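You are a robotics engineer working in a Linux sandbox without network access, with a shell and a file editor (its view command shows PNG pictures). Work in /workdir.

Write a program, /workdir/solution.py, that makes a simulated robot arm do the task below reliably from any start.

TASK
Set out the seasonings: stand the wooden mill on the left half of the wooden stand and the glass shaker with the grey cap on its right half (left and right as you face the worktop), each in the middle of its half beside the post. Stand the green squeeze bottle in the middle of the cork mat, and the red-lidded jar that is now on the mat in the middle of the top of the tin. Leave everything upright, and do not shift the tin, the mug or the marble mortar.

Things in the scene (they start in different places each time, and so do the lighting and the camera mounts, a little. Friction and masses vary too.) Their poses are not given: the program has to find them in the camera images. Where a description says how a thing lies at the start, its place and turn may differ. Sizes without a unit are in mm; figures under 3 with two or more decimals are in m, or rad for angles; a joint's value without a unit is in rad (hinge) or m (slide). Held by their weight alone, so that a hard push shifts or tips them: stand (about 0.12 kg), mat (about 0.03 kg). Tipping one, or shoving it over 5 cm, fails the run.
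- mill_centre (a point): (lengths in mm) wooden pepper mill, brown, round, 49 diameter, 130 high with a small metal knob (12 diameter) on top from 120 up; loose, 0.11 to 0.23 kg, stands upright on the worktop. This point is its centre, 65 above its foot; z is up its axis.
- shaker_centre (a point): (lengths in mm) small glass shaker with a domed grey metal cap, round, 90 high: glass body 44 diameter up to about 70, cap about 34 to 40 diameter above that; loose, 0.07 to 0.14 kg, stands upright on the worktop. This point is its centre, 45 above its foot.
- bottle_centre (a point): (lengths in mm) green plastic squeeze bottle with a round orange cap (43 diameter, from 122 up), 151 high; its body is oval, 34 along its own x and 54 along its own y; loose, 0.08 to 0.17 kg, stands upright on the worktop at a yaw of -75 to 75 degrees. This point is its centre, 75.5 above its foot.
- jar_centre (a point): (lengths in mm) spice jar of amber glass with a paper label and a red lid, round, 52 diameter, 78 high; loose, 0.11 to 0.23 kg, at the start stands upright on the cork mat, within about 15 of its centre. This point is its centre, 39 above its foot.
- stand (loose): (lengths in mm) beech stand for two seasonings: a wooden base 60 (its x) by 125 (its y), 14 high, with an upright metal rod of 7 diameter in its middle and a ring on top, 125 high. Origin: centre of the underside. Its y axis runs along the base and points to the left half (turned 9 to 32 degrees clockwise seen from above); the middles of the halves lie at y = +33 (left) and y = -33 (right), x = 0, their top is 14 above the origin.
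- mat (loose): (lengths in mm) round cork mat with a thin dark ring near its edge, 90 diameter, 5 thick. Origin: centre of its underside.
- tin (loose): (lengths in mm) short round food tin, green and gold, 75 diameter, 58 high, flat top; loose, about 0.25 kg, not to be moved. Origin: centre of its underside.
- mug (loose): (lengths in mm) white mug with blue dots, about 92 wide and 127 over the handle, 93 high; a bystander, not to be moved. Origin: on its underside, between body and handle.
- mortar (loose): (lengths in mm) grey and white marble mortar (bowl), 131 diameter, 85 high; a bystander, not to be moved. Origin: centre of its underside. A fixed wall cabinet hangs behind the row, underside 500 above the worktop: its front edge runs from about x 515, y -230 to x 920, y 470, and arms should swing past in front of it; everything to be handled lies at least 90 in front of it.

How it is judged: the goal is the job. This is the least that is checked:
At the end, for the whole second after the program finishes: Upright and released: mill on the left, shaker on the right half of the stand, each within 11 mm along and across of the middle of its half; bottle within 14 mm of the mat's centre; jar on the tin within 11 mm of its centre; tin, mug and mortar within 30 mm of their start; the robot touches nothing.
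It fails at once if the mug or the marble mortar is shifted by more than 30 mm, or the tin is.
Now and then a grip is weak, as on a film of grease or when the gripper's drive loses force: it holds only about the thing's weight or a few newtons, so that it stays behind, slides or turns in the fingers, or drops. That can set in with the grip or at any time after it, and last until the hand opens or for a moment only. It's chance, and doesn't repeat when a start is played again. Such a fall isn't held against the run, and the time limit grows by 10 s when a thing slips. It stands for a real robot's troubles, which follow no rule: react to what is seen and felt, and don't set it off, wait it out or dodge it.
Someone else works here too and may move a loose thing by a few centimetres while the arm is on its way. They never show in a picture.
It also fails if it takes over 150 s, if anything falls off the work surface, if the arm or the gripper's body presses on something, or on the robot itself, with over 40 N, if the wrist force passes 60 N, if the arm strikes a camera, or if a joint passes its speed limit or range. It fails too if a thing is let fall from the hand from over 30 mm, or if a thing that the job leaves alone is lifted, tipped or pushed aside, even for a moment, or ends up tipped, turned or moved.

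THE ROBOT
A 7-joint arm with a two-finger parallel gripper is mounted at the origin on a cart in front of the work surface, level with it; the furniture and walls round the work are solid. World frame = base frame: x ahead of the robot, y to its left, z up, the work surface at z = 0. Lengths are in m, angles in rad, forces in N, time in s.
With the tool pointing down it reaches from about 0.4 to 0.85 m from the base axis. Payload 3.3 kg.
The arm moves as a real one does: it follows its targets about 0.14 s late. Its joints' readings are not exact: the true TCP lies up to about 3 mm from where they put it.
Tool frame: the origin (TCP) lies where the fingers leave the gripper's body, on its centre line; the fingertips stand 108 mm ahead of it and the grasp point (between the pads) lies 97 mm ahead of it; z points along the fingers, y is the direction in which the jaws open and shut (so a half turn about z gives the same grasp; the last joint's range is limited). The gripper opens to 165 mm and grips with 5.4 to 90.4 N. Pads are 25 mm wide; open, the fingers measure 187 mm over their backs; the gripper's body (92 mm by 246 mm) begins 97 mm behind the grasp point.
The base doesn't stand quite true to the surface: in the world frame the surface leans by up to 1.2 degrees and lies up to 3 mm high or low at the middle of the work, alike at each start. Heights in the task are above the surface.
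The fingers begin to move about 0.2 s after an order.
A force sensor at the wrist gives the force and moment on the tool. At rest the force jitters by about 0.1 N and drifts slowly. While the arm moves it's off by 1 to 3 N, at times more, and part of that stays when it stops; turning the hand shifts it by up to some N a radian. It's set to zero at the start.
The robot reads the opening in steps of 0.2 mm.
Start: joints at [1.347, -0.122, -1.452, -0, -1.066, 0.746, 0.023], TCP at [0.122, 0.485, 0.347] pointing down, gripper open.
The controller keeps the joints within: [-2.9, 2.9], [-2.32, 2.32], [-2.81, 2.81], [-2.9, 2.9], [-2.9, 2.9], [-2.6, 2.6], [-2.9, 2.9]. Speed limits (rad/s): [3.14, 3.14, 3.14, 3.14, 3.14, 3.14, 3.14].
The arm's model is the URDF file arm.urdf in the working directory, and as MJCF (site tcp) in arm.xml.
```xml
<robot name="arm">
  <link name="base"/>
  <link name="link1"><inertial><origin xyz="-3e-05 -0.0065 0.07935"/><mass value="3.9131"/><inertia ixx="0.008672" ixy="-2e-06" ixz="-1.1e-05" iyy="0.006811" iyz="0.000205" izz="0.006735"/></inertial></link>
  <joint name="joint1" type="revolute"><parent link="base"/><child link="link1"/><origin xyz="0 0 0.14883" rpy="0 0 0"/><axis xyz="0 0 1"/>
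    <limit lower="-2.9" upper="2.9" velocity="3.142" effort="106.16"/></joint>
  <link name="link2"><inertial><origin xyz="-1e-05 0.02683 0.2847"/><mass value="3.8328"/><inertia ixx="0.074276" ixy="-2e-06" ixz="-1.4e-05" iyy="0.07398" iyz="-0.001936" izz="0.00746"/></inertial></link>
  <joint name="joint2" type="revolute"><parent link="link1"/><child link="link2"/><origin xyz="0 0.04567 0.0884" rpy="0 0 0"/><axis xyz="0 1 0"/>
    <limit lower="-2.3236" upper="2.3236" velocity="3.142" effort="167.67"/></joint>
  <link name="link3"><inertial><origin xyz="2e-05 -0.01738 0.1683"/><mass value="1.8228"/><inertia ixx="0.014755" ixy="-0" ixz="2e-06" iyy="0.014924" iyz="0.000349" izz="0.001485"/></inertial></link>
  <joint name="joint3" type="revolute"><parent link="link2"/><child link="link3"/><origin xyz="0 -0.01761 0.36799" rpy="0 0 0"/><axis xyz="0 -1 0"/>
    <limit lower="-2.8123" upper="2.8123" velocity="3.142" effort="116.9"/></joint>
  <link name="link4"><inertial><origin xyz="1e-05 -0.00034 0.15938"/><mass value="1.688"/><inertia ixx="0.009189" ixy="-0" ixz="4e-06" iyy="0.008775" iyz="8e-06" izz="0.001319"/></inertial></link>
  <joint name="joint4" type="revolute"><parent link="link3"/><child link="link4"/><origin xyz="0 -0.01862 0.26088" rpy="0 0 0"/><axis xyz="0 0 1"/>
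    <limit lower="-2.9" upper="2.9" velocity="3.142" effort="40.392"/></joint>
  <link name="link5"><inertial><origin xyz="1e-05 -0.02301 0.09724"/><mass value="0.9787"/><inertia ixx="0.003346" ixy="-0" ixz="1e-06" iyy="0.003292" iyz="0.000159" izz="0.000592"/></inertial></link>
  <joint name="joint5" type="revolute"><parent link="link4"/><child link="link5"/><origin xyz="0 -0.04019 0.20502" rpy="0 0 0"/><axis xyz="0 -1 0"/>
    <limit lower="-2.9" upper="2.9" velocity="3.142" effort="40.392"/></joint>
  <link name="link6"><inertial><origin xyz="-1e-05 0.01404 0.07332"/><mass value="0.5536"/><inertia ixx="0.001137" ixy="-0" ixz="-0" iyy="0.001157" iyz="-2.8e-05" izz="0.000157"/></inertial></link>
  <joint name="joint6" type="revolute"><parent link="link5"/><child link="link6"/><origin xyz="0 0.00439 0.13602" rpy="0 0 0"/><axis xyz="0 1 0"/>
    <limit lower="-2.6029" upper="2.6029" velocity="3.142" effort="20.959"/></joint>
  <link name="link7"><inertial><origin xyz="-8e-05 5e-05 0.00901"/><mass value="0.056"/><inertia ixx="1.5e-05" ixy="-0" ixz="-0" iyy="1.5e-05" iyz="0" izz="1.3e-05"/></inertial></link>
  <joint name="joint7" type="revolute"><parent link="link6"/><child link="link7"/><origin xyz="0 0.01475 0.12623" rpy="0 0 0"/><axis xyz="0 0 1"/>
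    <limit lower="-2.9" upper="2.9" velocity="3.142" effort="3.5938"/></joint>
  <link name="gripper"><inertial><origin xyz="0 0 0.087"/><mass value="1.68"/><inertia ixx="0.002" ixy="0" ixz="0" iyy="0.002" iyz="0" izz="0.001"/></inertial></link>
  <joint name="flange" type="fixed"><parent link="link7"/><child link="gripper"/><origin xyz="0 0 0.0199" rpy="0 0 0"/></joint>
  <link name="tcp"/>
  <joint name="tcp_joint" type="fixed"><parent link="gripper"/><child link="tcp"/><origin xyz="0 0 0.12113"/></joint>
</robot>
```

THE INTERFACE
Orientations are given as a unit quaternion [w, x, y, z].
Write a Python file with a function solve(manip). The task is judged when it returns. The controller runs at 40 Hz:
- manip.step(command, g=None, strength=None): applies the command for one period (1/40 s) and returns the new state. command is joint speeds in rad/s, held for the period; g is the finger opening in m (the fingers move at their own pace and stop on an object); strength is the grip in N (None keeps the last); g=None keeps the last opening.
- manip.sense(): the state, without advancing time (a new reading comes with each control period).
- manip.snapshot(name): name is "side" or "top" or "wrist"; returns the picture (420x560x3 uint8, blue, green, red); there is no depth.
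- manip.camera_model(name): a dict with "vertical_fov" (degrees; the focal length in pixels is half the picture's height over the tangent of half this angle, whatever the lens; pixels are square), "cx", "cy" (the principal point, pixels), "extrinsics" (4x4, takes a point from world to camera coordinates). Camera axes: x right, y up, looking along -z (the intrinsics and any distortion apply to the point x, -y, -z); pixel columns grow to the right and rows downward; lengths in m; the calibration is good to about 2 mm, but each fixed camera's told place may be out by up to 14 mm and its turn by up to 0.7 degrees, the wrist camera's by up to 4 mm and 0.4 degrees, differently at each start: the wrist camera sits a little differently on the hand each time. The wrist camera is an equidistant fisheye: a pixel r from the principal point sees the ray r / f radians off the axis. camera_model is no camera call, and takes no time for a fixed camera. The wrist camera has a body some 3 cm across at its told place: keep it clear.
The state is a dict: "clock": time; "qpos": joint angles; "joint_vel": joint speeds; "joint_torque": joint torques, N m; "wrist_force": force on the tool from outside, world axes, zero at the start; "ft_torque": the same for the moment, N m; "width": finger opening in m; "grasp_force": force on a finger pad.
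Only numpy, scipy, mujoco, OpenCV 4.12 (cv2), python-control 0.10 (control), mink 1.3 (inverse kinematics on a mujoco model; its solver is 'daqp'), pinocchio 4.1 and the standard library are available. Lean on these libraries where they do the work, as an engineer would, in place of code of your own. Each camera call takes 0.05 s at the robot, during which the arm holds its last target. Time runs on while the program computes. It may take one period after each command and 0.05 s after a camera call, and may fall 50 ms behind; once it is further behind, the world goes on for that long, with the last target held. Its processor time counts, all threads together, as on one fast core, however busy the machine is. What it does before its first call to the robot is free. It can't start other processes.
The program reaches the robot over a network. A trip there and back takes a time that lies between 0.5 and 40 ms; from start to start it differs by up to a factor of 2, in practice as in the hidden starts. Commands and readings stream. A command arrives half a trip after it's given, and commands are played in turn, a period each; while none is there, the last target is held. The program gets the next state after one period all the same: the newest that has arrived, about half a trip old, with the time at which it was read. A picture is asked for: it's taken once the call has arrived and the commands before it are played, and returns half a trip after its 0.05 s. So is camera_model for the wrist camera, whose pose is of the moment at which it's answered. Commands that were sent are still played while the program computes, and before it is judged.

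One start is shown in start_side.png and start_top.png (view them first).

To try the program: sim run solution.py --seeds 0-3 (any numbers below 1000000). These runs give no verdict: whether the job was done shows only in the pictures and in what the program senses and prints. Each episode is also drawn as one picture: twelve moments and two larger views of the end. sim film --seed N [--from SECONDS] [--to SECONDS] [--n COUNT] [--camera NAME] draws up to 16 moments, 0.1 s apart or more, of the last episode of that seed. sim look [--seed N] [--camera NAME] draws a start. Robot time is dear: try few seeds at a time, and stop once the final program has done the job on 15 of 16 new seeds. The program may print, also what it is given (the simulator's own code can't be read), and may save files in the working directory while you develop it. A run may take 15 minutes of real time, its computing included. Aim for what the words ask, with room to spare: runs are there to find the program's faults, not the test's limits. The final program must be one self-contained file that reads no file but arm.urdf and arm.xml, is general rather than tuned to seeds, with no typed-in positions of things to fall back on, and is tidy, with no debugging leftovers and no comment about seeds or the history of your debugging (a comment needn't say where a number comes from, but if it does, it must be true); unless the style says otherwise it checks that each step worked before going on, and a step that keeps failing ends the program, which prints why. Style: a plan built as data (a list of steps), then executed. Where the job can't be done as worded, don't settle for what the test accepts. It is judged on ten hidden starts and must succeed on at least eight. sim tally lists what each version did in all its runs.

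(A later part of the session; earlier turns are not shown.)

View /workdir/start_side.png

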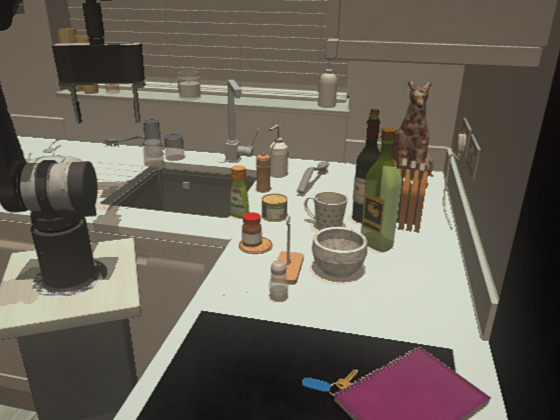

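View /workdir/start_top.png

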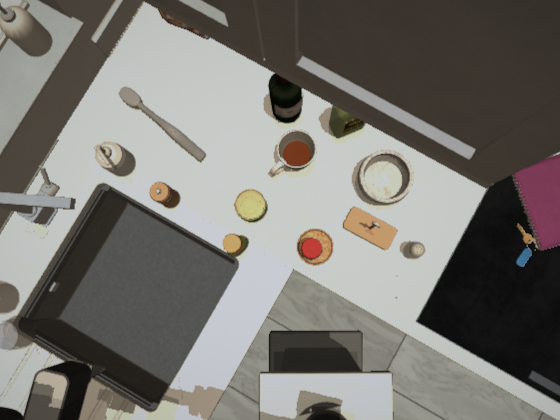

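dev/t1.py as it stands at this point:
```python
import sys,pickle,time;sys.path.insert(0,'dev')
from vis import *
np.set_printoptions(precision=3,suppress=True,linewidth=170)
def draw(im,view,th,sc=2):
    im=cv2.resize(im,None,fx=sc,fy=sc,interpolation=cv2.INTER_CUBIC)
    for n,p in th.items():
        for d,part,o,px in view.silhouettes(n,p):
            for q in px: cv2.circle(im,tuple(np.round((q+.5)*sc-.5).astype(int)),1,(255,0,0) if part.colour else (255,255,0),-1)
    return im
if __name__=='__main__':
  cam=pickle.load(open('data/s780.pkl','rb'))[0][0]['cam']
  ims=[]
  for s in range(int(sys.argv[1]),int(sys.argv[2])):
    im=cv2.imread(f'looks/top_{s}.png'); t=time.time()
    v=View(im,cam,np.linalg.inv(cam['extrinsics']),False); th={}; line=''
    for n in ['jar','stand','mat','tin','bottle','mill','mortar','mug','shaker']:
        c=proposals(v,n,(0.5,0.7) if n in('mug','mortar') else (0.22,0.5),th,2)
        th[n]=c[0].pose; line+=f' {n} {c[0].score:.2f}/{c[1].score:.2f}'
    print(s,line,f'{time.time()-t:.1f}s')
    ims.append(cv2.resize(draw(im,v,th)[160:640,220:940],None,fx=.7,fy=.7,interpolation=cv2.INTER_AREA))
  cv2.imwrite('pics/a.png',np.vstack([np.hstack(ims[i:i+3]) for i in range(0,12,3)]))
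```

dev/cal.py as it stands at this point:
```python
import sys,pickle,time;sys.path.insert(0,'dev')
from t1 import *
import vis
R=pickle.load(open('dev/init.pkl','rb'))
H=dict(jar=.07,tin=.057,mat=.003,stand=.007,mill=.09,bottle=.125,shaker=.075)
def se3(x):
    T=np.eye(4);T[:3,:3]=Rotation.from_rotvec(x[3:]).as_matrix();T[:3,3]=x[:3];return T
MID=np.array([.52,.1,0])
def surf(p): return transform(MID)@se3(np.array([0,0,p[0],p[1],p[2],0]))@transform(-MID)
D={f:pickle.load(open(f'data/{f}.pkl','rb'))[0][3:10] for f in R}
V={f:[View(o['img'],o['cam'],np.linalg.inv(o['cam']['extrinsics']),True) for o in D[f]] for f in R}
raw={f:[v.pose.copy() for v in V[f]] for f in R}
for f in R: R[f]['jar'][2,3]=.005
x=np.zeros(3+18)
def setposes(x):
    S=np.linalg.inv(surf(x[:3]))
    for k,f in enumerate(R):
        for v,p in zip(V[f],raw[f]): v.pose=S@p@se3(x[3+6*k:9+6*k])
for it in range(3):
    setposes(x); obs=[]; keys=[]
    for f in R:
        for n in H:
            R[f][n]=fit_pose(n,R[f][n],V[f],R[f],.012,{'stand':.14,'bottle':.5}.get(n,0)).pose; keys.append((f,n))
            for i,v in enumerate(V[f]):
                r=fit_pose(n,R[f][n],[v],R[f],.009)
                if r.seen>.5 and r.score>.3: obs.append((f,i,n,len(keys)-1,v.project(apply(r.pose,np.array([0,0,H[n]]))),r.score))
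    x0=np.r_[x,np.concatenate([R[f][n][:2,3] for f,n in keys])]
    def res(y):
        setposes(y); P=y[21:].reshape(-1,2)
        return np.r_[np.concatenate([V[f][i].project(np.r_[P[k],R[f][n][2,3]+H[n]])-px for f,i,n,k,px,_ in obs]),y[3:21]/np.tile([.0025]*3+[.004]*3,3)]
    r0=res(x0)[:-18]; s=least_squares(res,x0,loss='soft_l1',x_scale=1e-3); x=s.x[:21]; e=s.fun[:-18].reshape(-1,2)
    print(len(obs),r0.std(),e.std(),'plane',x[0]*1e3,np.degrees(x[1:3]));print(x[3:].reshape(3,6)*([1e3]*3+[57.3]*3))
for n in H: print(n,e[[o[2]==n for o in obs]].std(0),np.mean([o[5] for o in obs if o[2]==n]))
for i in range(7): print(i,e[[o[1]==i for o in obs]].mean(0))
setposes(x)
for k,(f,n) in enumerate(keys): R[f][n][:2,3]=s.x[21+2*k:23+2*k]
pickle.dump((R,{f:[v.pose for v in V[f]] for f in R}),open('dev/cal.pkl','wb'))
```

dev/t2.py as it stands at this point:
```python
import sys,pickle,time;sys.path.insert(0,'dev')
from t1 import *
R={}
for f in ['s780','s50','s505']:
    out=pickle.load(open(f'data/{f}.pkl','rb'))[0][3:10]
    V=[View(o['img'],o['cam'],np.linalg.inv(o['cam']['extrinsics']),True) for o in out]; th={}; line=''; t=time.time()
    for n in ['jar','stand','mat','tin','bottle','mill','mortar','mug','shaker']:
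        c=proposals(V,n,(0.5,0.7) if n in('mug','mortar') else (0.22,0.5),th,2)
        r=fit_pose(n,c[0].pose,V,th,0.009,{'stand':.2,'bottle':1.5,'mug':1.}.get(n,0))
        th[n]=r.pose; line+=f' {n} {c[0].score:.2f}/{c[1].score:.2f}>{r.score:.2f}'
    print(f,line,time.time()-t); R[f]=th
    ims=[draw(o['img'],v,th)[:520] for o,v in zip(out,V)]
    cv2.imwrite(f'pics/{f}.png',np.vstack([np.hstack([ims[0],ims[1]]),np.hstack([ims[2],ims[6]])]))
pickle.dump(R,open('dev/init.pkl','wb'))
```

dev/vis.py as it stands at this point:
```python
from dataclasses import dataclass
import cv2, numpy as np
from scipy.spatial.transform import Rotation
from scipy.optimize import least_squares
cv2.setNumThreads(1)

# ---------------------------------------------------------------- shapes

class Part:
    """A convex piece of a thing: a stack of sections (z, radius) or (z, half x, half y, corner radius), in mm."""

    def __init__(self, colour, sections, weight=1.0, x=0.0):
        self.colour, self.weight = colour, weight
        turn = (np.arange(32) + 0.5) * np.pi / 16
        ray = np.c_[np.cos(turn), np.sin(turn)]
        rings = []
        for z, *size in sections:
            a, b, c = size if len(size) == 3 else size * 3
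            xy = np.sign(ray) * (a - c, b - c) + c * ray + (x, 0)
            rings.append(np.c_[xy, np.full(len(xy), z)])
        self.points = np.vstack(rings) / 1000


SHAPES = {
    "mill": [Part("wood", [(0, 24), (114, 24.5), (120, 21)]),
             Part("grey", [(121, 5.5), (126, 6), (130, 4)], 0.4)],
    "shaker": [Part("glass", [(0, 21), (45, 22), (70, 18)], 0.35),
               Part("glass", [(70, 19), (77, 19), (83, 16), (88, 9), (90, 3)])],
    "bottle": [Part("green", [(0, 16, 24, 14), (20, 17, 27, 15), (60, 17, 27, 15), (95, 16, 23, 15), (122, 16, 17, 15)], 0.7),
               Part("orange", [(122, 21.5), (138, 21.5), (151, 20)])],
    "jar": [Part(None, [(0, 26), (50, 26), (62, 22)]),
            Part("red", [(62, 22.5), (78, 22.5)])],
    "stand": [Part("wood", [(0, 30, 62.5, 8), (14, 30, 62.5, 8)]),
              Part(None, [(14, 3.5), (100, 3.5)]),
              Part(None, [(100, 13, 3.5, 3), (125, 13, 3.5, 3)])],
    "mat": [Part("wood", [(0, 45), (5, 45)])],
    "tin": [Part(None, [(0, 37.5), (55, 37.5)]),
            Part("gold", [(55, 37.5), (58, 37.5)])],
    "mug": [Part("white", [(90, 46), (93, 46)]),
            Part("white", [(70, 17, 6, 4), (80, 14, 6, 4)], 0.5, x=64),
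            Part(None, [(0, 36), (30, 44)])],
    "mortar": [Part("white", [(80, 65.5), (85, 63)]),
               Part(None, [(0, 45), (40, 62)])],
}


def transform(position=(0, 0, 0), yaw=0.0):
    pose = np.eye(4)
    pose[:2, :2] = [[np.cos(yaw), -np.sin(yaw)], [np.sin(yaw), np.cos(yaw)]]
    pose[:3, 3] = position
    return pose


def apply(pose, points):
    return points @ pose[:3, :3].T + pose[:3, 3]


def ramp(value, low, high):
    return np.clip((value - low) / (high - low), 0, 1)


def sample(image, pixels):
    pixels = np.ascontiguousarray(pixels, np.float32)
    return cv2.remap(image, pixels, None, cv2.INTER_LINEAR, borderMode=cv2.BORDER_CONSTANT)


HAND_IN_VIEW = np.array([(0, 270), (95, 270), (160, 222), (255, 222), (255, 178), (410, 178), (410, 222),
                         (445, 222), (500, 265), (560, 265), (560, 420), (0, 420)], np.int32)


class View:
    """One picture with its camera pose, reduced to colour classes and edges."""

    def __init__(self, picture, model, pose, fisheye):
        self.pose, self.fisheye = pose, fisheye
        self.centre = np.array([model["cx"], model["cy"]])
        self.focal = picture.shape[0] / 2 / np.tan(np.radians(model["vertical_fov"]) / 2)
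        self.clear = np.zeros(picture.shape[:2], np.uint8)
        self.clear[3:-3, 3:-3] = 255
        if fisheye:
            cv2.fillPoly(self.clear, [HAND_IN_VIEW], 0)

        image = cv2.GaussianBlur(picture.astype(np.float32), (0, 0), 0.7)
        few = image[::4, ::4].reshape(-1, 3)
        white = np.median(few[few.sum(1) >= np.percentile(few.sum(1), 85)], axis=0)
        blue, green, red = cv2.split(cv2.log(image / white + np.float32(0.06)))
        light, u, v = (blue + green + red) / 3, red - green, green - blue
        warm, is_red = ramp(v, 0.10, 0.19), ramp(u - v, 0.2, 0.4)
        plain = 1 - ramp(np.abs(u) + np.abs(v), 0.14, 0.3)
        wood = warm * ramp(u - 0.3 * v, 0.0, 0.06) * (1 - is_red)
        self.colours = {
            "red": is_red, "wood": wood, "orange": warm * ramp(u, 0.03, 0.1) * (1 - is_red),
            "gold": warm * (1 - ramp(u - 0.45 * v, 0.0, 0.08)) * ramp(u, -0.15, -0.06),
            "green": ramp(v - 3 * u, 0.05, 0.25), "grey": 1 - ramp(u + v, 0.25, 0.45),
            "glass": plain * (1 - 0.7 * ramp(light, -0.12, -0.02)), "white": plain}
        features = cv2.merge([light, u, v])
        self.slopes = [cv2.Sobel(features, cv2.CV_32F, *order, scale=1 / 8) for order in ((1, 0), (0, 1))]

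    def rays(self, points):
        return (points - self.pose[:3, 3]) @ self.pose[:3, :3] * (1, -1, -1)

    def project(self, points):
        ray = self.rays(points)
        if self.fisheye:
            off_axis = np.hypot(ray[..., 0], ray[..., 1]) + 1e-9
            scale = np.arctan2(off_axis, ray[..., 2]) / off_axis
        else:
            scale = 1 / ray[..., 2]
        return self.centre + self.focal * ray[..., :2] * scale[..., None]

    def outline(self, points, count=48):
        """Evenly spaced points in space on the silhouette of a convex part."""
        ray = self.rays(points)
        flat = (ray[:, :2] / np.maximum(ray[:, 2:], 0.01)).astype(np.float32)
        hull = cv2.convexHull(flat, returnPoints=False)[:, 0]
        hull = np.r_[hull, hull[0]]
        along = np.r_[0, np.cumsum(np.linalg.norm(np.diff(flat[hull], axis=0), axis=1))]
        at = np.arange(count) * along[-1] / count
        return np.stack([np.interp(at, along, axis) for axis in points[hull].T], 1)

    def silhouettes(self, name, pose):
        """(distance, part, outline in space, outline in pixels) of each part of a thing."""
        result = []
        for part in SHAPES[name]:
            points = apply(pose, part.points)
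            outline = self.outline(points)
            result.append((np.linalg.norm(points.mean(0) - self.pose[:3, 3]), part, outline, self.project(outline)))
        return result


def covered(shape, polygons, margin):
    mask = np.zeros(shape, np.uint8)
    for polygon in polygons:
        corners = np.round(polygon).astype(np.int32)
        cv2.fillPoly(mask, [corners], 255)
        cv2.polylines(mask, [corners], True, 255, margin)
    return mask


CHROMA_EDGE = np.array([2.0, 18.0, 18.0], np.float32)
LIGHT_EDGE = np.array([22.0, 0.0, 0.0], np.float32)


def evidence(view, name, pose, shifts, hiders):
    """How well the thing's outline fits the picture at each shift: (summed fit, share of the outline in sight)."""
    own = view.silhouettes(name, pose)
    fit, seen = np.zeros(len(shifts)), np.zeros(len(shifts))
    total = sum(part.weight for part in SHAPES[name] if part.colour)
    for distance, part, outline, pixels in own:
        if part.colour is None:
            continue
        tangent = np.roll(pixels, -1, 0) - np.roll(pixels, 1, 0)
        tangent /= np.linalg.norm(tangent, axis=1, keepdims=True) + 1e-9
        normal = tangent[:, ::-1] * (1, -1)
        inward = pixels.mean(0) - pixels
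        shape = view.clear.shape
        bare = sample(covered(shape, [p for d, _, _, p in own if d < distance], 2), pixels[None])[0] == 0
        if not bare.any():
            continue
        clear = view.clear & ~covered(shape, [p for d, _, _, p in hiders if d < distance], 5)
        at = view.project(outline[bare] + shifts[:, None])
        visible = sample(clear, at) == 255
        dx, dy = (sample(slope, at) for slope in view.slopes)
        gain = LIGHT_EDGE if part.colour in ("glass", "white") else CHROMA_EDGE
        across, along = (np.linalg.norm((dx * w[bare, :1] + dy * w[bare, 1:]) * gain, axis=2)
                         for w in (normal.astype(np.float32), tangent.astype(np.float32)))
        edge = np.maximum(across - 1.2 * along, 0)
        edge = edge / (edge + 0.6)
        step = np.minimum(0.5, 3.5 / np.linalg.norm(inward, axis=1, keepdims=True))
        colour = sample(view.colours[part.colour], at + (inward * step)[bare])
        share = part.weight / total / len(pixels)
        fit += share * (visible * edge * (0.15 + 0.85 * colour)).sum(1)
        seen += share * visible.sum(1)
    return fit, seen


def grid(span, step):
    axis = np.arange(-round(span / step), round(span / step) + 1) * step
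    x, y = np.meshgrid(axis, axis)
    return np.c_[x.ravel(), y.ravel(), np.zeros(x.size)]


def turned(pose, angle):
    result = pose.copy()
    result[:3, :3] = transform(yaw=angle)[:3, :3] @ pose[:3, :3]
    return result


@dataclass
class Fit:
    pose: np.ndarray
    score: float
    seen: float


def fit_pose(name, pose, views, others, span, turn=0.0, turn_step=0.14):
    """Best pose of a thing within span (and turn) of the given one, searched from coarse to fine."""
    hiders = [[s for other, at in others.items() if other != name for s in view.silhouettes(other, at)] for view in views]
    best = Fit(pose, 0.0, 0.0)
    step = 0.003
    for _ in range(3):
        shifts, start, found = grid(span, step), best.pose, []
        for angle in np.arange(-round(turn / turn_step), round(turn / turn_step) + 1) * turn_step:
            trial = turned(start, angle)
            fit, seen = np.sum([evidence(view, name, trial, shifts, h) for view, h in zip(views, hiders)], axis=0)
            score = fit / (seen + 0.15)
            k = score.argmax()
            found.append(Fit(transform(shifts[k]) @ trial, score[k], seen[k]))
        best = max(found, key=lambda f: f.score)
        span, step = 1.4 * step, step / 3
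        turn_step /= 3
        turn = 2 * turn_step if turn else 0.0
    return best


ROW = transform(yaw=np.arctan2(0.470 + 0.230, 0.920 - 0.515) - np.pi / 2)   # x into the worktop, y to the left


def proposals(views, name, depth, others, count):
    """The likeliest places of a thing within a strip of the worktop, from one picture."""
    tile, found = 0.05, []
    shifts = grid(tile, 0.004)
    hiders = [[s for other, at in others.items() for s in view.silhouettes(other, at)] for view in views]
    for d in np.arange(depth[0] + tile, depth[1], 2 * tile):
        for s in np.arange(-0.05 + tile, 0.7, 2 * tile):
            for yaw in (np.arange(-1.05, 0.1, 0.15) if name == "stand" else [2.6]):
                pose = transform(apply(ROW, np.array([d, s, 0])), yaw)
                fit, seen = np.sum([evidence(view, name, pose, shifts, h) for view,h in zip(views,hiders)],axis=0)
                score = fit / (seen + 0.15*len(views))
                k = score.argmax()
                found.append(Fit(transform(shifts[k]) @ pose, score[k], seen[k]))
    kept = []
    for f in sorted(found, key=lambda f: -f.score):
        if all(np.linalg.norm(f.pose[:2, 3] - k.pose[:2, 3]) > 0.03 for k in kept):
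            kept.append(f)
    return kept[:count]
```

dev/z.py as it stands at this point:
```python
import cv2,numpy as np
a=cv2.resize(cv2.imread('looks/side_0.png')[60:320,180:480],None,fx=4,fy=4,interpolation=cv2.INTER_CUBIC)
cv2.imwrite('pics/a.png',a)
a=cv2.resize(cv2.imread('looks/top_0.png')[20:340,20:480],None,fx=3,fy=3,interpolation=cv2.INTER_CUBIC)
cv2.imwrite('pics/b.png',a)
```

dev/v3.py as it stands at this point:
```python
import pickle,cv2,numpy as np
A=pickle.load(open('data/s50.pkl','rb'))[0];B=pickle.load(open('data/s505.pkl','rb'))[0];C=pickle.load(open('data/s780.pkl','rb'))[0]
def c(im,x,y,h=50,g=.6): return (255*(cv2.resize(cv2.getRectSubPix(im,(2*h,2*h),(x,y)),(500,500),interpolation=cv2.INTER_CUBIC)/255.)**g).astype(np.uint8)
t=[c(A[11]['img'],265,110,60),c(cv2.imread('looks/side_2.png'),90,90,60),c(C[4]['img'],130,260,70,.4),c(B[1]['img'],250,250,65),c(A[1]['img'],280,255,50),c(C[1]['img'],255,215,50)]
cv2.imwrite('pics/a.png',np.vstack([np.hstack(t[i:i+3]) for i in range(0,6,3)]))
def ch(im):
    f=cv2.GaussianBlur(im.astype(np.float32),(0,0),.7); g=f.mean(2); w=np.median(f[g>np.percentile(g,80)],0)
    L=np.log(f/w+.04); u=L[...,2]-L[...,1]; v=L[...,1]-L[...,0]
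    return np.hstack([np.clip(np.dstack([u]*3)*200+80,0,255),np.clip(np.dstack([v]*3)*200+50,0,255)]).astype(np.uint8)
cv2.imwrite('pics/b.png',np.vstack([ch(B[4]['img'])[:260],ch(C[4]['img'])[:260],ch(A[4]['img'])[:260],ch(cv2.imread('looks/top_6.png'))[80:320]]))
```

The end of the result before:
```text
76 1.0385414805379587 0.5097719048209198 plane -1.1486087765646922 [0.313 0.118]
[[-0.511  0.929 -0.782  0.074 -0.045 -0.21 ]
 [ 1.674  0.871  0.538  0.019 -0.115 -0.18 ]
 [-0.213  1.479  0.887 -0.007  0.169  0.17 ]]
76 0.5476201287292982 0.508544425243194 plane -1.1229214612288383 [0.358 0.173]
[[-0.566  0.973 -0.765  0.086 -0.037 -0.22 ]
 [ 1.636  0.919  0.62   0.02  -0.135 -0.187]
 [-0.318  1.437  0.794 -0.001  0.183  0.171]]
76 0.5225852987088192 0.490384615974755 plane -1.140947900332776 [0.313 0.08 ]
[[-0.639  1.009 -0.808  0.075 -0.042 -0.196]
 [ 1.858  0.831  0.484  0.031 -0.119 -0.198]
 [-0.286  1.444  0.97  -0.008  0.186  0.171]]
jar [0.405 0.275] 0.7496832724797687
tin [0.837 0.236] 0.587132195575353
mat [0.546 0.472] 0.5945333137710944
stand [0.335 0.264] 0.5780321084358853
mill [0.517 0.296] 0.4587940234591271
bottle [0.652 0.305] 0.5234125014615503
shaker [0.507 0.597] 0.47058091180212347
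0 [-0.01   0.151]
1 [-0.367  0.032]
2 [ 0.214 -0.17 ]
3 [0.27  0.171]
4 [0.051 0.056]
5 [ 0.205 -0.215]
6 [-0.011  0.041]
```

```bash
cd /workdir; sed -i 's/\[p for d, _, _, p in own if d < distance\], 2)/[p for d, other, _, p in own if other is not part and (d < distance or other.colour == part.colour == "wood")], 1)/' dev/vis.py
cat > dev/shape.py <<'E'
import sys,pickle,time;sys.path.insert(0,'dev')
from t1 import *
import vis
R,P=pickle.load(open('dev/cal.pkl','rb'))
D={f:pickle.load(open(f'data/{f}.pkl','rb'))[0][3:10] for f in R}
V={f:[View(o['img'],o['cam'],p,True) for o,p in zip(D[f],P[f])] for f in R}
M={
'mill':(lambda p:[Part("wood",[(0,p[0]),(p[1],p[0]),(p[3],p[2])]),Part("wood",[(p[3],p[2]),(p[5],p[4]),(p[6],p[4]),(p[8],p[7])]),Part("grey",[(121,p[9]),(p[10],p[9]),(130,p[11])],.5)],[24,10,21,55,23.5,85,112,20,120,6,127,4]),
'shaker':(lambda p:[Part("glass",[(0,p[0]),(p[1],p[2]),(p[3],p[4]-1)],.35),Part("glass",[(p[3],p[4]),(p[5],p[4]),(p[6],p[7]),(88,p[8]),(90,3)])],[21,35,22,68,18,76,83,16,9]),
'bottle':(lambda p:[Part("green",[(0,p[0],p[1],p[0]-p[9]),(20,p[2],p[3],p[2]-p[9]),(60,p[2],p[4],p[2]-p[9]),(95,p[5],p[6],p[5]-p[9]),(122,p[7],p[8],p[7]-p[9])],.7),Part("orange",[(p[10],p[11]),(138,p[12]),(151,p[13])])],[16,24,17,27,27,16,23,16,17,2,122,21.5,21.5,20]),
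'jar':(lambda p:[Part(None,[(0,26),(50,26),(62,22)]),Part("red",[(p[0],p[1]),(p[2],p[1])])],[62,22.5,78]),
'tin':(lambda p:[Part(None,[(0,37.5),(53,37.5)]),Part("gold",[(p[0],p[1]),(p[2],p[1])])],[55,37.5,58]),
'mat':(lambda p:[Part("wood",[(0,p[0]),(5,p[0])])],[45]),
'stand':(lambda p:[Part("wood",[(0,p[0],p[1],p[2]),(14,p[0],p[1],p[2])]),Part(None,[(14,3.5),(100,3.5)]),Part("white",[(p[3],p[7],p[6],2),((p[3]+p[4])/2,p[5],p[6],2),(p[4],p[7],p[6],2)],.4)],[30,62.5,8,105,130,13,3.5,6]),
'mug':(lambda p:[Part("white",[(p[0]-1,p[1]),(p[0],p[1])]),Part("white",[(p[2],p[3],p[4],4),(p[5],p[3]-4,p[4],4)],.5,x=p[6]),Part(None,[(0,36),(30,44)])],[93,44,60,17,6,78,62]),
'mortar':(lambda p:[Part("white",[(0,p[0]),(30,p[1]),(55,p[2]),(p[3],p[4])]),Part("white",[(p[5]-1,p[6]),(p[5],p[6])])],[42,58,64,80,64,84,53]),
}
n=sys.argv[1]; mk,p=M[n]; p=np.array(p,float); Z=np.zeros((1,3))
HID={f:[[s for o,at in R[f].items() if o!=n for s in v.silhouettes(o,at)] for v in V[f]] for f in R}
def sc(p):
    SHAPES[n]=mk(p); t=0
    for f in R:
        a,b=np.sum([evidence(v,n,R[f][n],Z,h) for v,h in zip(V[f],HID[f])],0); t+=a[0]/(b[0]+.15)/3
    return t
print(n,sc(p))
for st in (2,1,1,.5):
    sc(p)
    for f in R: R[f][n]=fit_pose(n,R[f][n],V[f],R[f],.015 if st==2 else .003,{'stand':.14,'bottle':1.5,'mug':.6}.get(n,0)).pose
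    b=sc(p)
    for i in range(len(p)):
        for d in (st,-st,2*st,-2*st,4*st,-4*st):
            q=p.copy();q[i]+=d;s=sc(q)
            if s>b+.001:p,b=q,s
print(n,b,p.tolist())
E
for n in mill shaker bottle jar tin mat stand mug mortar; do echo $n; done | OMP_NUM_THREADS=1 xargs -P4 -n1 python dev/shape.py
```

```text
jar 0.8255266914287767
jar 0.8413549644408196 [64.0, 22.5, 75.0]
tin 0.6420008895103467
tin 0.6612124855254219 [53.0, 37.5, 55.0]
mat 0.6731350267084782
mat 0.7311293077069807 [43.5]
shaker 0.5726534313629554
shaker 0.6362617055305722 [19.0, 29.0, 20.0, 67.0, 17.0, 77.0, 77.0, 16.0, 9.0]
mill 0.3804535576110256
mill 0.4209392939848355 [22.0, 10.0, 19.0, 55.0, 23.0, 85.0, 106.0, 20.0, 120.0, 6.0, 125.0, 4.0]
bottle 0.5020804484801491
bottle 0.526706440052513 [14.0, 26.0, 17.0, 29.0, 25.0, 4.0, 21.0, 14.0, 17.0, 2.0, 122.0, 21.5, 19.5, 20.0]
stand 0.4829028301702001
stand 0.6063364945115494 [29.0, 61.0, 9.0, 121.0, 128.0, -2.0, 8.5, 4.0]
mug 0.44681894399374633
mug 0.5353721021878375 [89.5, 44.0, 58.0, 22.0, 6.0, 78.0, 49.0]
mortar 0.3463675247393102
mortar 0.6126124019287048 [42.0, 60.0, 66.0, 66.0, 60.0, 80.0, 54.0]
```

```bash
cd /workdir; python - <<'E'
s=open('dev/vis.py').read()
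a=s.index('SHAPES = {');b=s.index('def transform')
s=s[:a]+'''SHAPES = {
    "mill": [Part("wood", [(0, 24), (10, 24), (55, 20.5)], 0.6),
             Part("wood", [(55, 20.5), (85, 24.5), (108, 24.5), (120, 21)]),
             Part("grey", [(121, 6), (126, 6), (130, 4)], 0.4)],
    "shaker": [Part("glass", [(0, 20), (30, 21.5), (67, 17)], 0.35),
               Part("glass", [(67, 17.5), (78, 17), (88, 9), (90, 3)])],
    "bottle": [Part("green", [(0, 15, 25, 13), (20, 17, 27, 15), (60, 17, 26, 15), (95, 16, 22, 14), (122, 15, 17, 14)], 0.7),
               Part("orange", [(122, 21.5), (138, 21.5), (151, 20.5)])],
    "jar": [Part(None, [(0, 26), (50, 26), (62, 22)]),
            Part("red", [(63, 23), (77, 23)])],
    "stand": [Part("wood", [(0, 30, 62.5, 9), (14, 30, 62.5, 9)]),
              Part(None, [(14, 3.5), (105, 3.5)]),
              Part(None, [(105, 13, 3.5, 3), (135, 13, 3.5, 3)])],
    "mat": [Part("wood", [(0, 45), (5, 45)])],
    "tin": [Part(None, [(0, 37.5), (53, 37.5)]),
            Part("gold", [(54, 38), (57, 38)])],
    "mug": [Part("white", [(89, 44), (91, 44)]),
            Part("white", [(58, 16, 6, 4), (78, 13, 6, 4)], 0.5, x=60),
            Part(None, [(0, 36), (30, 42)])],
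    "mortar": [Part("white", [(0, 42), (30, 60), (55, 65.5), (75, 62)]),
               Part("white", [(80, 54), (81, 54)])],
}


'''+s[b:]
s=s.replace('''        at = view.project(outline[bare] + shifts[:, None])
''','''        plain = part.colour in ("glass", "white")
        inset = (0 if plain else 0.9) * inward / np.linalg.norm(inward, axis=1, keepdims=True)
        at = view.project(outline[bare] + shifts[:, None]) + inset[bare]
''').replace('''if part.colour in ("glass", "white") else CHROMA''','if plain else CHROMA')
open('dev/vis.py','w').write(s)
E
cat > dev/t3.py <<'E'
import sys,pickle,time;sys.path.insert(0,'dev')
from t1 import *
R,P=pickle.load(open('dev/cal.pkl','rb'))
D={f:pickle.load(open(f'data/{f}.pkl','rb'))[0][3:10] for f in R}
V={f:[View(o['img'],o['cam'],p,True) for o,p in zip(D[f],P[f])] for f in R}
rows=[]
for n,z in (('mill',.07),('bottle',.08),('stand',.1),('shaker',.05)):
  row=[]
  for f in R:
    r=fit_pose(n,R[f][n],V[f],R[f],.04 if n=='bottle' else .006,{'stand':.14,'bottle':1.5}.get(n,0)); R[f][n]=r.pose; print(n,f,r.score,np.degrees(np.arctan2(r.pose[1,0],r.pose[0,0])))
    s=np.argsort([-evidence(v,n,r.pose,np.zeros((1,3)),[])[1][0]-1e-4*abs(v.project(r.pose[:3,3])[0]-280) for v in V[f]])[:2]
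    for i in s:
        c=V[f][i].project(apply(r.pose,np.array([0,0,z])))*3+1
        row.append(cv2.getRectSubPix(draw(D[f][i]['img'],V[f][i],{n:r.pose},3),(330,330),tuple(map(float,c))))
  rows.append(np.hstack(row))
cv2.imwrite('pics/a.png',np.vstack(rows))
E
OMP_NUM_THREADS=1 python dev/t3.py
```

View /workdir/pics/a.png

```text
mill s780 0.6020316481590271 148.96902673401405
mill s50 0.0 148.96902673401405
mill s505 0.6274525319473653 148.96902673401405
bottle s780 0.6258166994323352 -135.2732203542438
bottle s50 0.25991071612479544 134.70874383298022
bottle s505 0.6428293153292529 112.42705180011487
stand s780 0.7032497618495627 -48.892398517830244
stand s50 0.6806289892597177 -26.674368462201663
stand s505 0.7181540566079613 -46.536905360070186
shaker s780 0.6642073902097408 148.96902673401405
shaker s50 0.5405937844787143 148.96902673401405
shaker s505 0.6684864137054748 148.96902673401405
```

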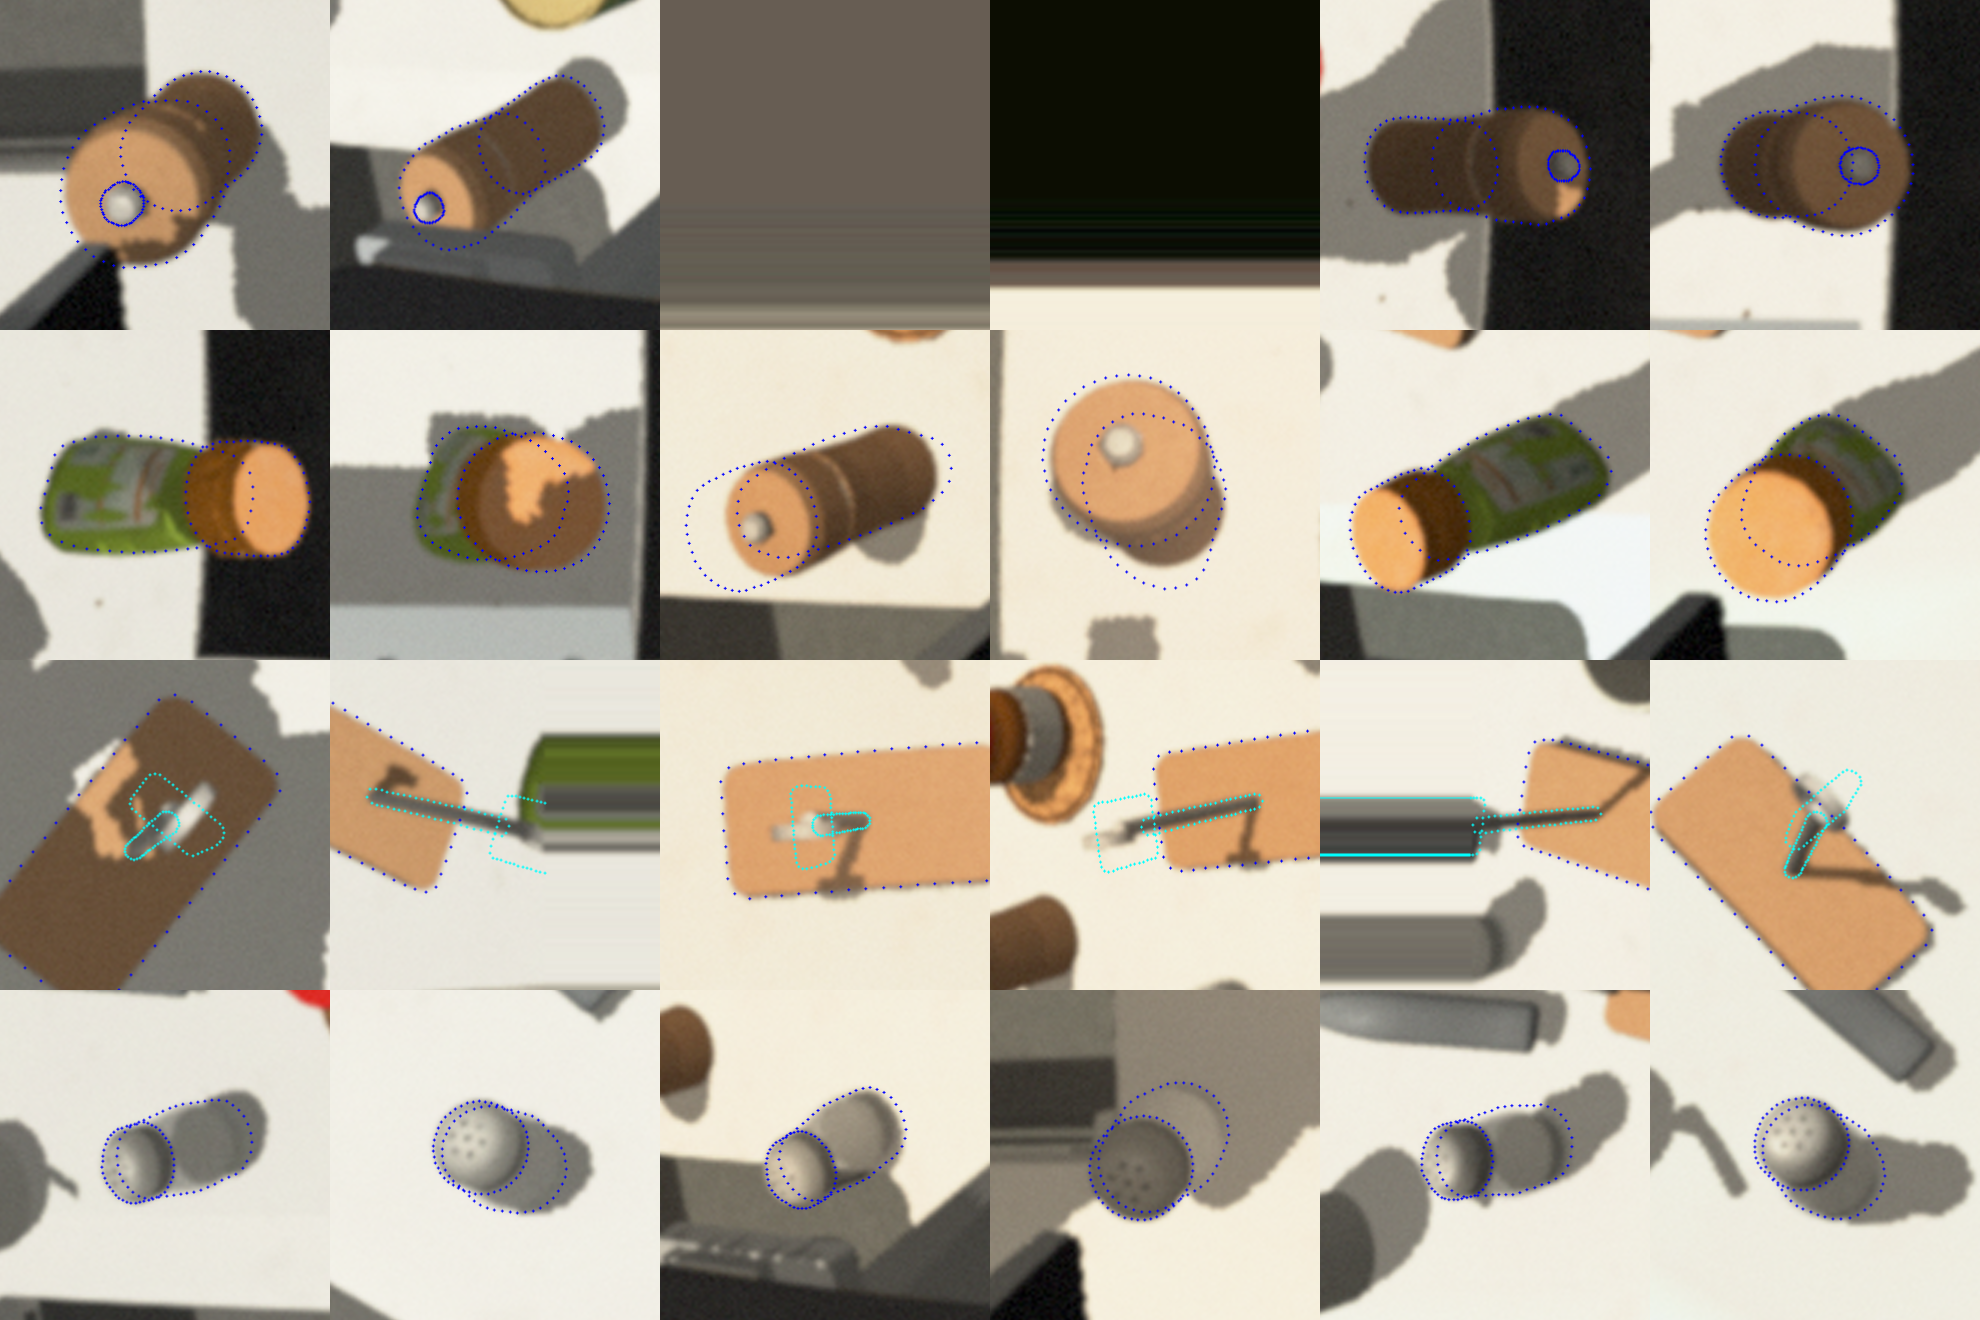

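```bash
cd /workdir; cat > dev/t4.py <<'E'
import sys,pickle,time;sys.path.insert(0,'dev')
from t1 import *
out,log=pickle.load(open('data/s780.pkl','rb'))
for o in out[2:10]: print((o['st']['qpos']-o['qt'])*1e3)
Q=np.array([l['qpos'] for l in log]);T=np.array([l['qt'] for l in log])
for k in range(2,9): print(k,np.abs(Q[k:70]-T[:70-k]).max(0)*1e3)
print((Q[60:90]-T[60:90])[:,[0,1,2,6]].T*1e3)
R,P=pickle.load(open('dev/cal.pkl','rb'))
Ri=np.linalg.inv(ROW)
for f in R: print({n:(Ri@p)[:2,3].round(3).tolist() for n,p in R[f].items()})
# ring: resample pictures onto the stand's y-z plane
ims=[]
for f in R:
    D=pickle.load(open(f'data/{f}.pkl','rb'))[0][3:10]
    for o,p in zip(D,P[f]):
        v=View(o['img'],o['cam'],p,True); c=np.linalg.inv(R[f]['stand'])@p
        y,z=np.meshgrid(np.arange(-.04,.04,.00025),np.arange(.16,.07,-.00025))
        px=v.project(apply(R[f]['stand'],np.dstack([0*y,y,z])))
        if abs(c[0,3])>.04 and sample(v.clear,px).mean()>200:
            im=sample(o['img'],px)
            for k in range(0,360,40): im[k,::4]=(255,0,0); im[::4,k%320]=(255,0,0)
            cv2.putText(im,f'{c[0,3]:.2f} {c[1,3]:.2f}',(5,20),0,.6,(0,0,255));ims.append(im)
cv2.imwrite('pics/a.png',np.hstack(ims[:6]))
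E
python dev/t4.py
```

View /workdir/pics/a.png

```text
[-0.002  0.007 -0.007 -0.003 -0.009  0.01  -0.001]
[ 0.865 -2.379  2.344 -1.341  1.23   5.324 -2.35 ]
[ 0.01  -1.365  3.068 -0.733  1.86   2.439 -1.425]
[ 0.596 -2.535  2.486 -1.536  1.459  2.518 -0.682]
[-1.448 -2.52   2.035 -1.319  1.079  2.541  1.44 ]
[-2.684 -2.557  2.362 -1.767  1.39   5.083  0.29 ]
[-1.572 -2.472  2.355 -2.441  1.526  4.65   0.414]
[-1.605 -1.909  2.888 -1.766  1.644  2.387  0.386]
2 [94.616 31.678 21.897  3.298 11.998  8.027 38.052]
3 [69.466 24.85  16.785  3.298  8.984  6.498 27.878]
4 [44.29  18.058 11.709  3.298  5.92   4.987 17.733]
5 [19.334 11.398  6.848  3.298  3.938  5.616  7.628]
6 [8.616 6.312 4.66  3.298 3.138 6.194 5.896]
7 [32.599  8.759  4.701  3.298  3.391  6.702 16.082]
8 [57.724 13.973  9.729  3.298  6.462  7.137 26.272]
[[ 36.624  31.263  26.146  21.311  16.863  12.84    9.261   6.148   3.538   1.467  -0.04   -1.06   -1.689  -2.02   -2.134  -2.084  -1.875  -1.512  -0.994  -0.325
    0.498   1.448   1.433   1.195   1.05    1.075   0.844   1.678   4.039   8.351]
 [-30.167 -27.525 -24.849 -22.169 -19.489 -16.876 -14.409 -12.134 -10.11   -8.396  -7.023  -5.965  -5.166  -4.574  -4.13   -3.798  -3.544  -3.341  -3.181  -3.047
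   -2.933  -2.84   -2.805  -2.692  -2.61   -2.551  -2.162  -0.968   1.937   6.996]
 [-22.359 -20.351 -18.278 -16.164 -13.955 -11.719  -9.536  -7.474  -5.602  -3.98   -2.646  -1.585  -0.75   -0.102   0.402   0.796   1.112   1.359   1.564   1.722
    1.854   1.959   2.      2.082   2.154   2.216   2.534   3.581   6.128  10.564]
 [-25.357 -22.152 -18.967 -15.956 -13.203 -10.609  -8.195  -6.014  -4.111  -2.538  -1.333  -0.453   0.162   0.576   0.841   1.004   1.099   1.141   1.154   1.155
    1.157   1.151   0.304  -0.981  -1.96   -2.592  -2.591  -4.166  -8.048 -14.863]]
{'jar': [0.433, 0.48], 'stand': [0.41, 0.175], 'mat': [0.422, 0.48], 'tin': [0.383, 0.364], 'bottle': [0.423, 0.033], 'mill': [0.285, 0.401], 'mortar': [0.572, 0.234], 'mug': [0.535, 0.38], 'shaker': [0.35, 0.589]}
{'jar': [0.445, 0.517], 'stand': [0.399, 0.363], 'mat': [0.438, 0.516], 'tin': [0.437, 0.206], 'bottle': [0.335, 0.523], 'mill': [10.077, 21.27], 'mortar': [0.585, 0.23], 'mug': [0.541, 0.364], 'shaker': [0.287, 0.397]}
{'jar': [0.468, 0.122], 'stand': [0.442, 0.486], 'mat': [0.47, 0.124], 'tin': [0.404, 0.259], 'bottle': [0.339, 0.378], 'mill': [0.438, 0.004], 'mortar': [0.576, 0.232], 'mug': [0.524, 0.384], 'shaker': [0.376, 0.601]}
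```

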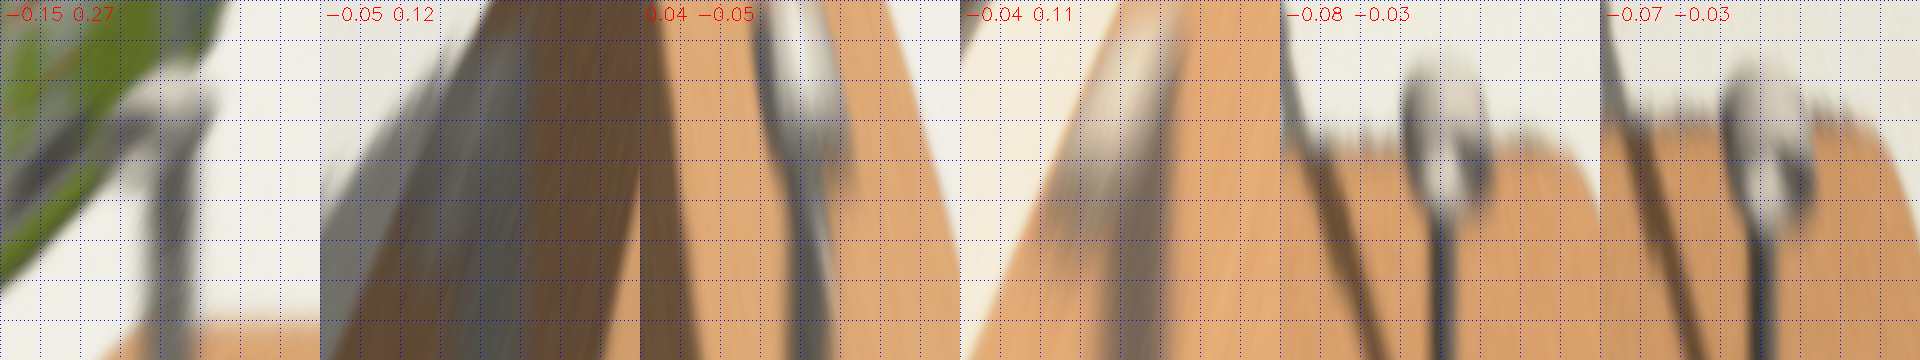

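```bash
cd /workdir; cat > dev/t5.py <<'E'
import sys,pickle,time;sys.path.insert(0,'dev')
from t1 import *
R,P=pickle.load(open('dev/cal.pkl','rb'))
x,y=np.meshgrid(np.arange(.75,.15,-.001),np.arange(.9,-.2,-.001),indexing='ij')
ims=[]
for f,idx in (('s780',[0,2,5]),('s505',[0,2,5])):
    D=pickle.load(open(f'data/{f}.pkl','rb'))[0][3:10]; acc=0;w=0
    for i in idx:
        v=View(D[i]['img'],D[i]['cam'],P[f][i],True); px=v.project(apply(ROW,np.dstack([x,y,0*x]))); m=(sample(v.clear,px)/255.)[...,None]
        acc=acc+m*sample(D[i]['img'],px); w=w+m
    im=(acc/(w+1e-6)).astype(np.uint8)
    for k in range(0,1100,100): im[::3,k]=(255,0,0); cv2.putText(im,f'{.9-k/1000:.1f}',(k,15),0,.5,(0,0,255))
    for k in range(50,600,100): im[k,::3]=(255,0,0); cv2.putText(im,f'{.75-k/1000:.1f}',(0,k),0,.5,(0,0,255))
    ims.append(im)
cv2.imwrite('pics/a.png',np.vstack(ims))
exec(open('dev/tri.py').read().split("print(t(0")[0])
Ri=np.linalg.inv(ROW)
for p in [(1075,348),(860,228),(580,68),(1378,520),(865,165),(1375,455)]: print(p,[apply(Ri,pl(t(*p),z)).round(3) for z in (.5,.55)])
for n,p in dict(soap=(.665,.487,0),tap=(.534,.503,0),wine=(.805,.087,0),oil=(.76,-.068,0)).items(): print(n,apply(Ri,np.array(p)))
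E
python dev/t5.py
```

View /workdir/pics/a.png

```text
(1075, 348) [array([0.578, 0.263, 0.5  ]), array([0.564, 0.263, 0.55 ])]
(860, 228) [array([0.578, 0.396, 0.5  ]), array([0.564, 0.389, 0.55 ])]
(580, 68) [array([0.58 , 0.573, 0.5  ]), array([0.566, 0.556, 0.55 ])]
(1378, 520) [array([0.576, 0.079, 0.5  ]), array([0.562, 0.09 , 0.55 ])]
(865, 165) [array([0.61 , 0.411, 0.5  ]), array([0.594, 0.403, 0.55 ])]
(1375, 455) [array([0.606, 0.096, 0.5  ]), array([0.591, 0.106, 0.55 ])]
soap [0.332 0.755 0.   ]
tap [0.21  0.703 0.   ]
wine [0.653 0.478 0.   ]
oil [0.692 0.322 0.   ]
```

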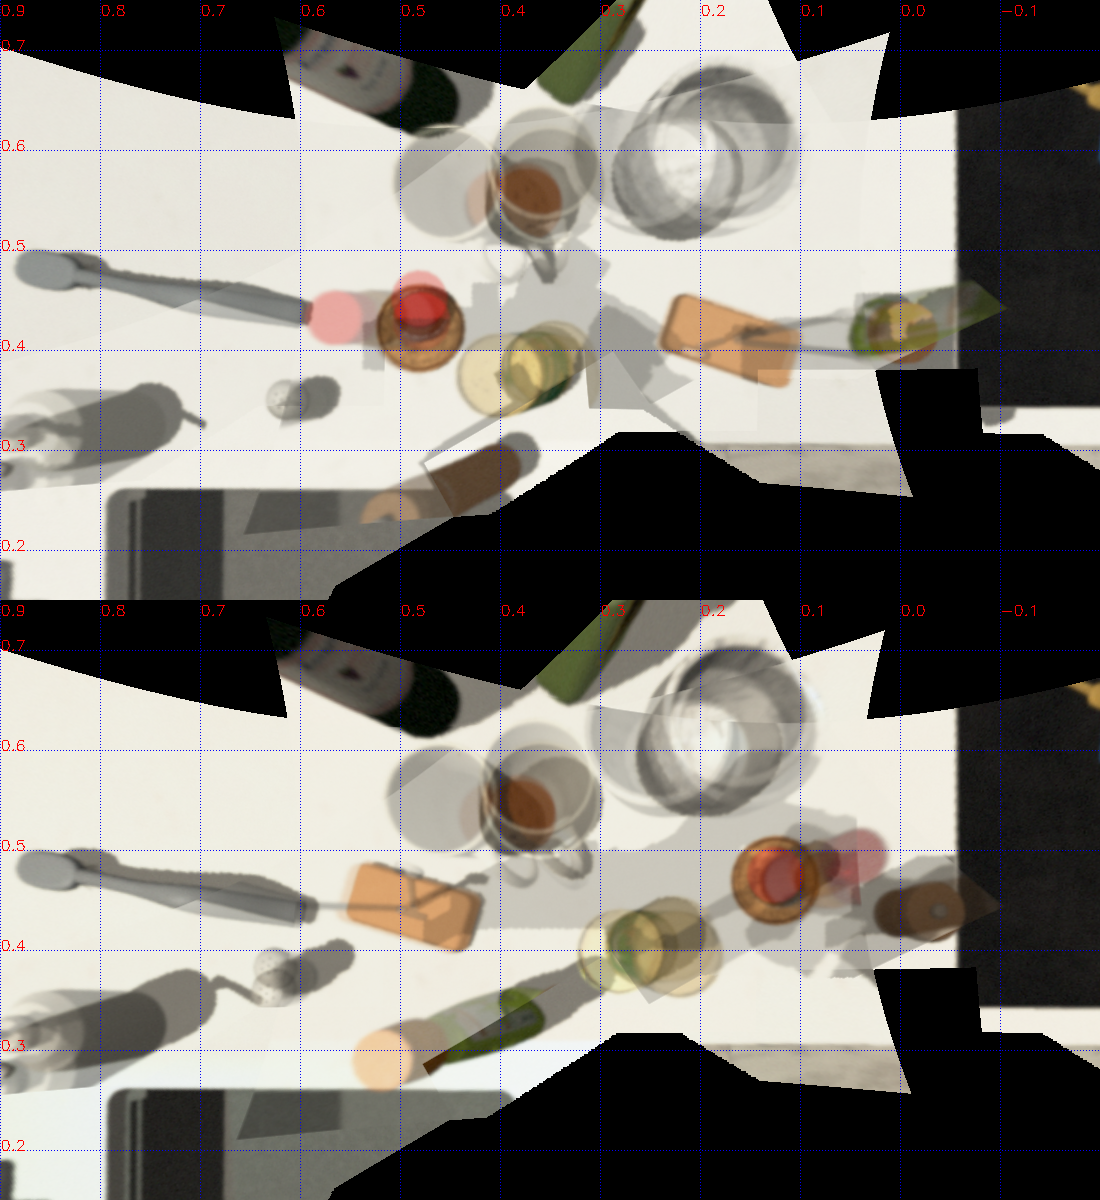

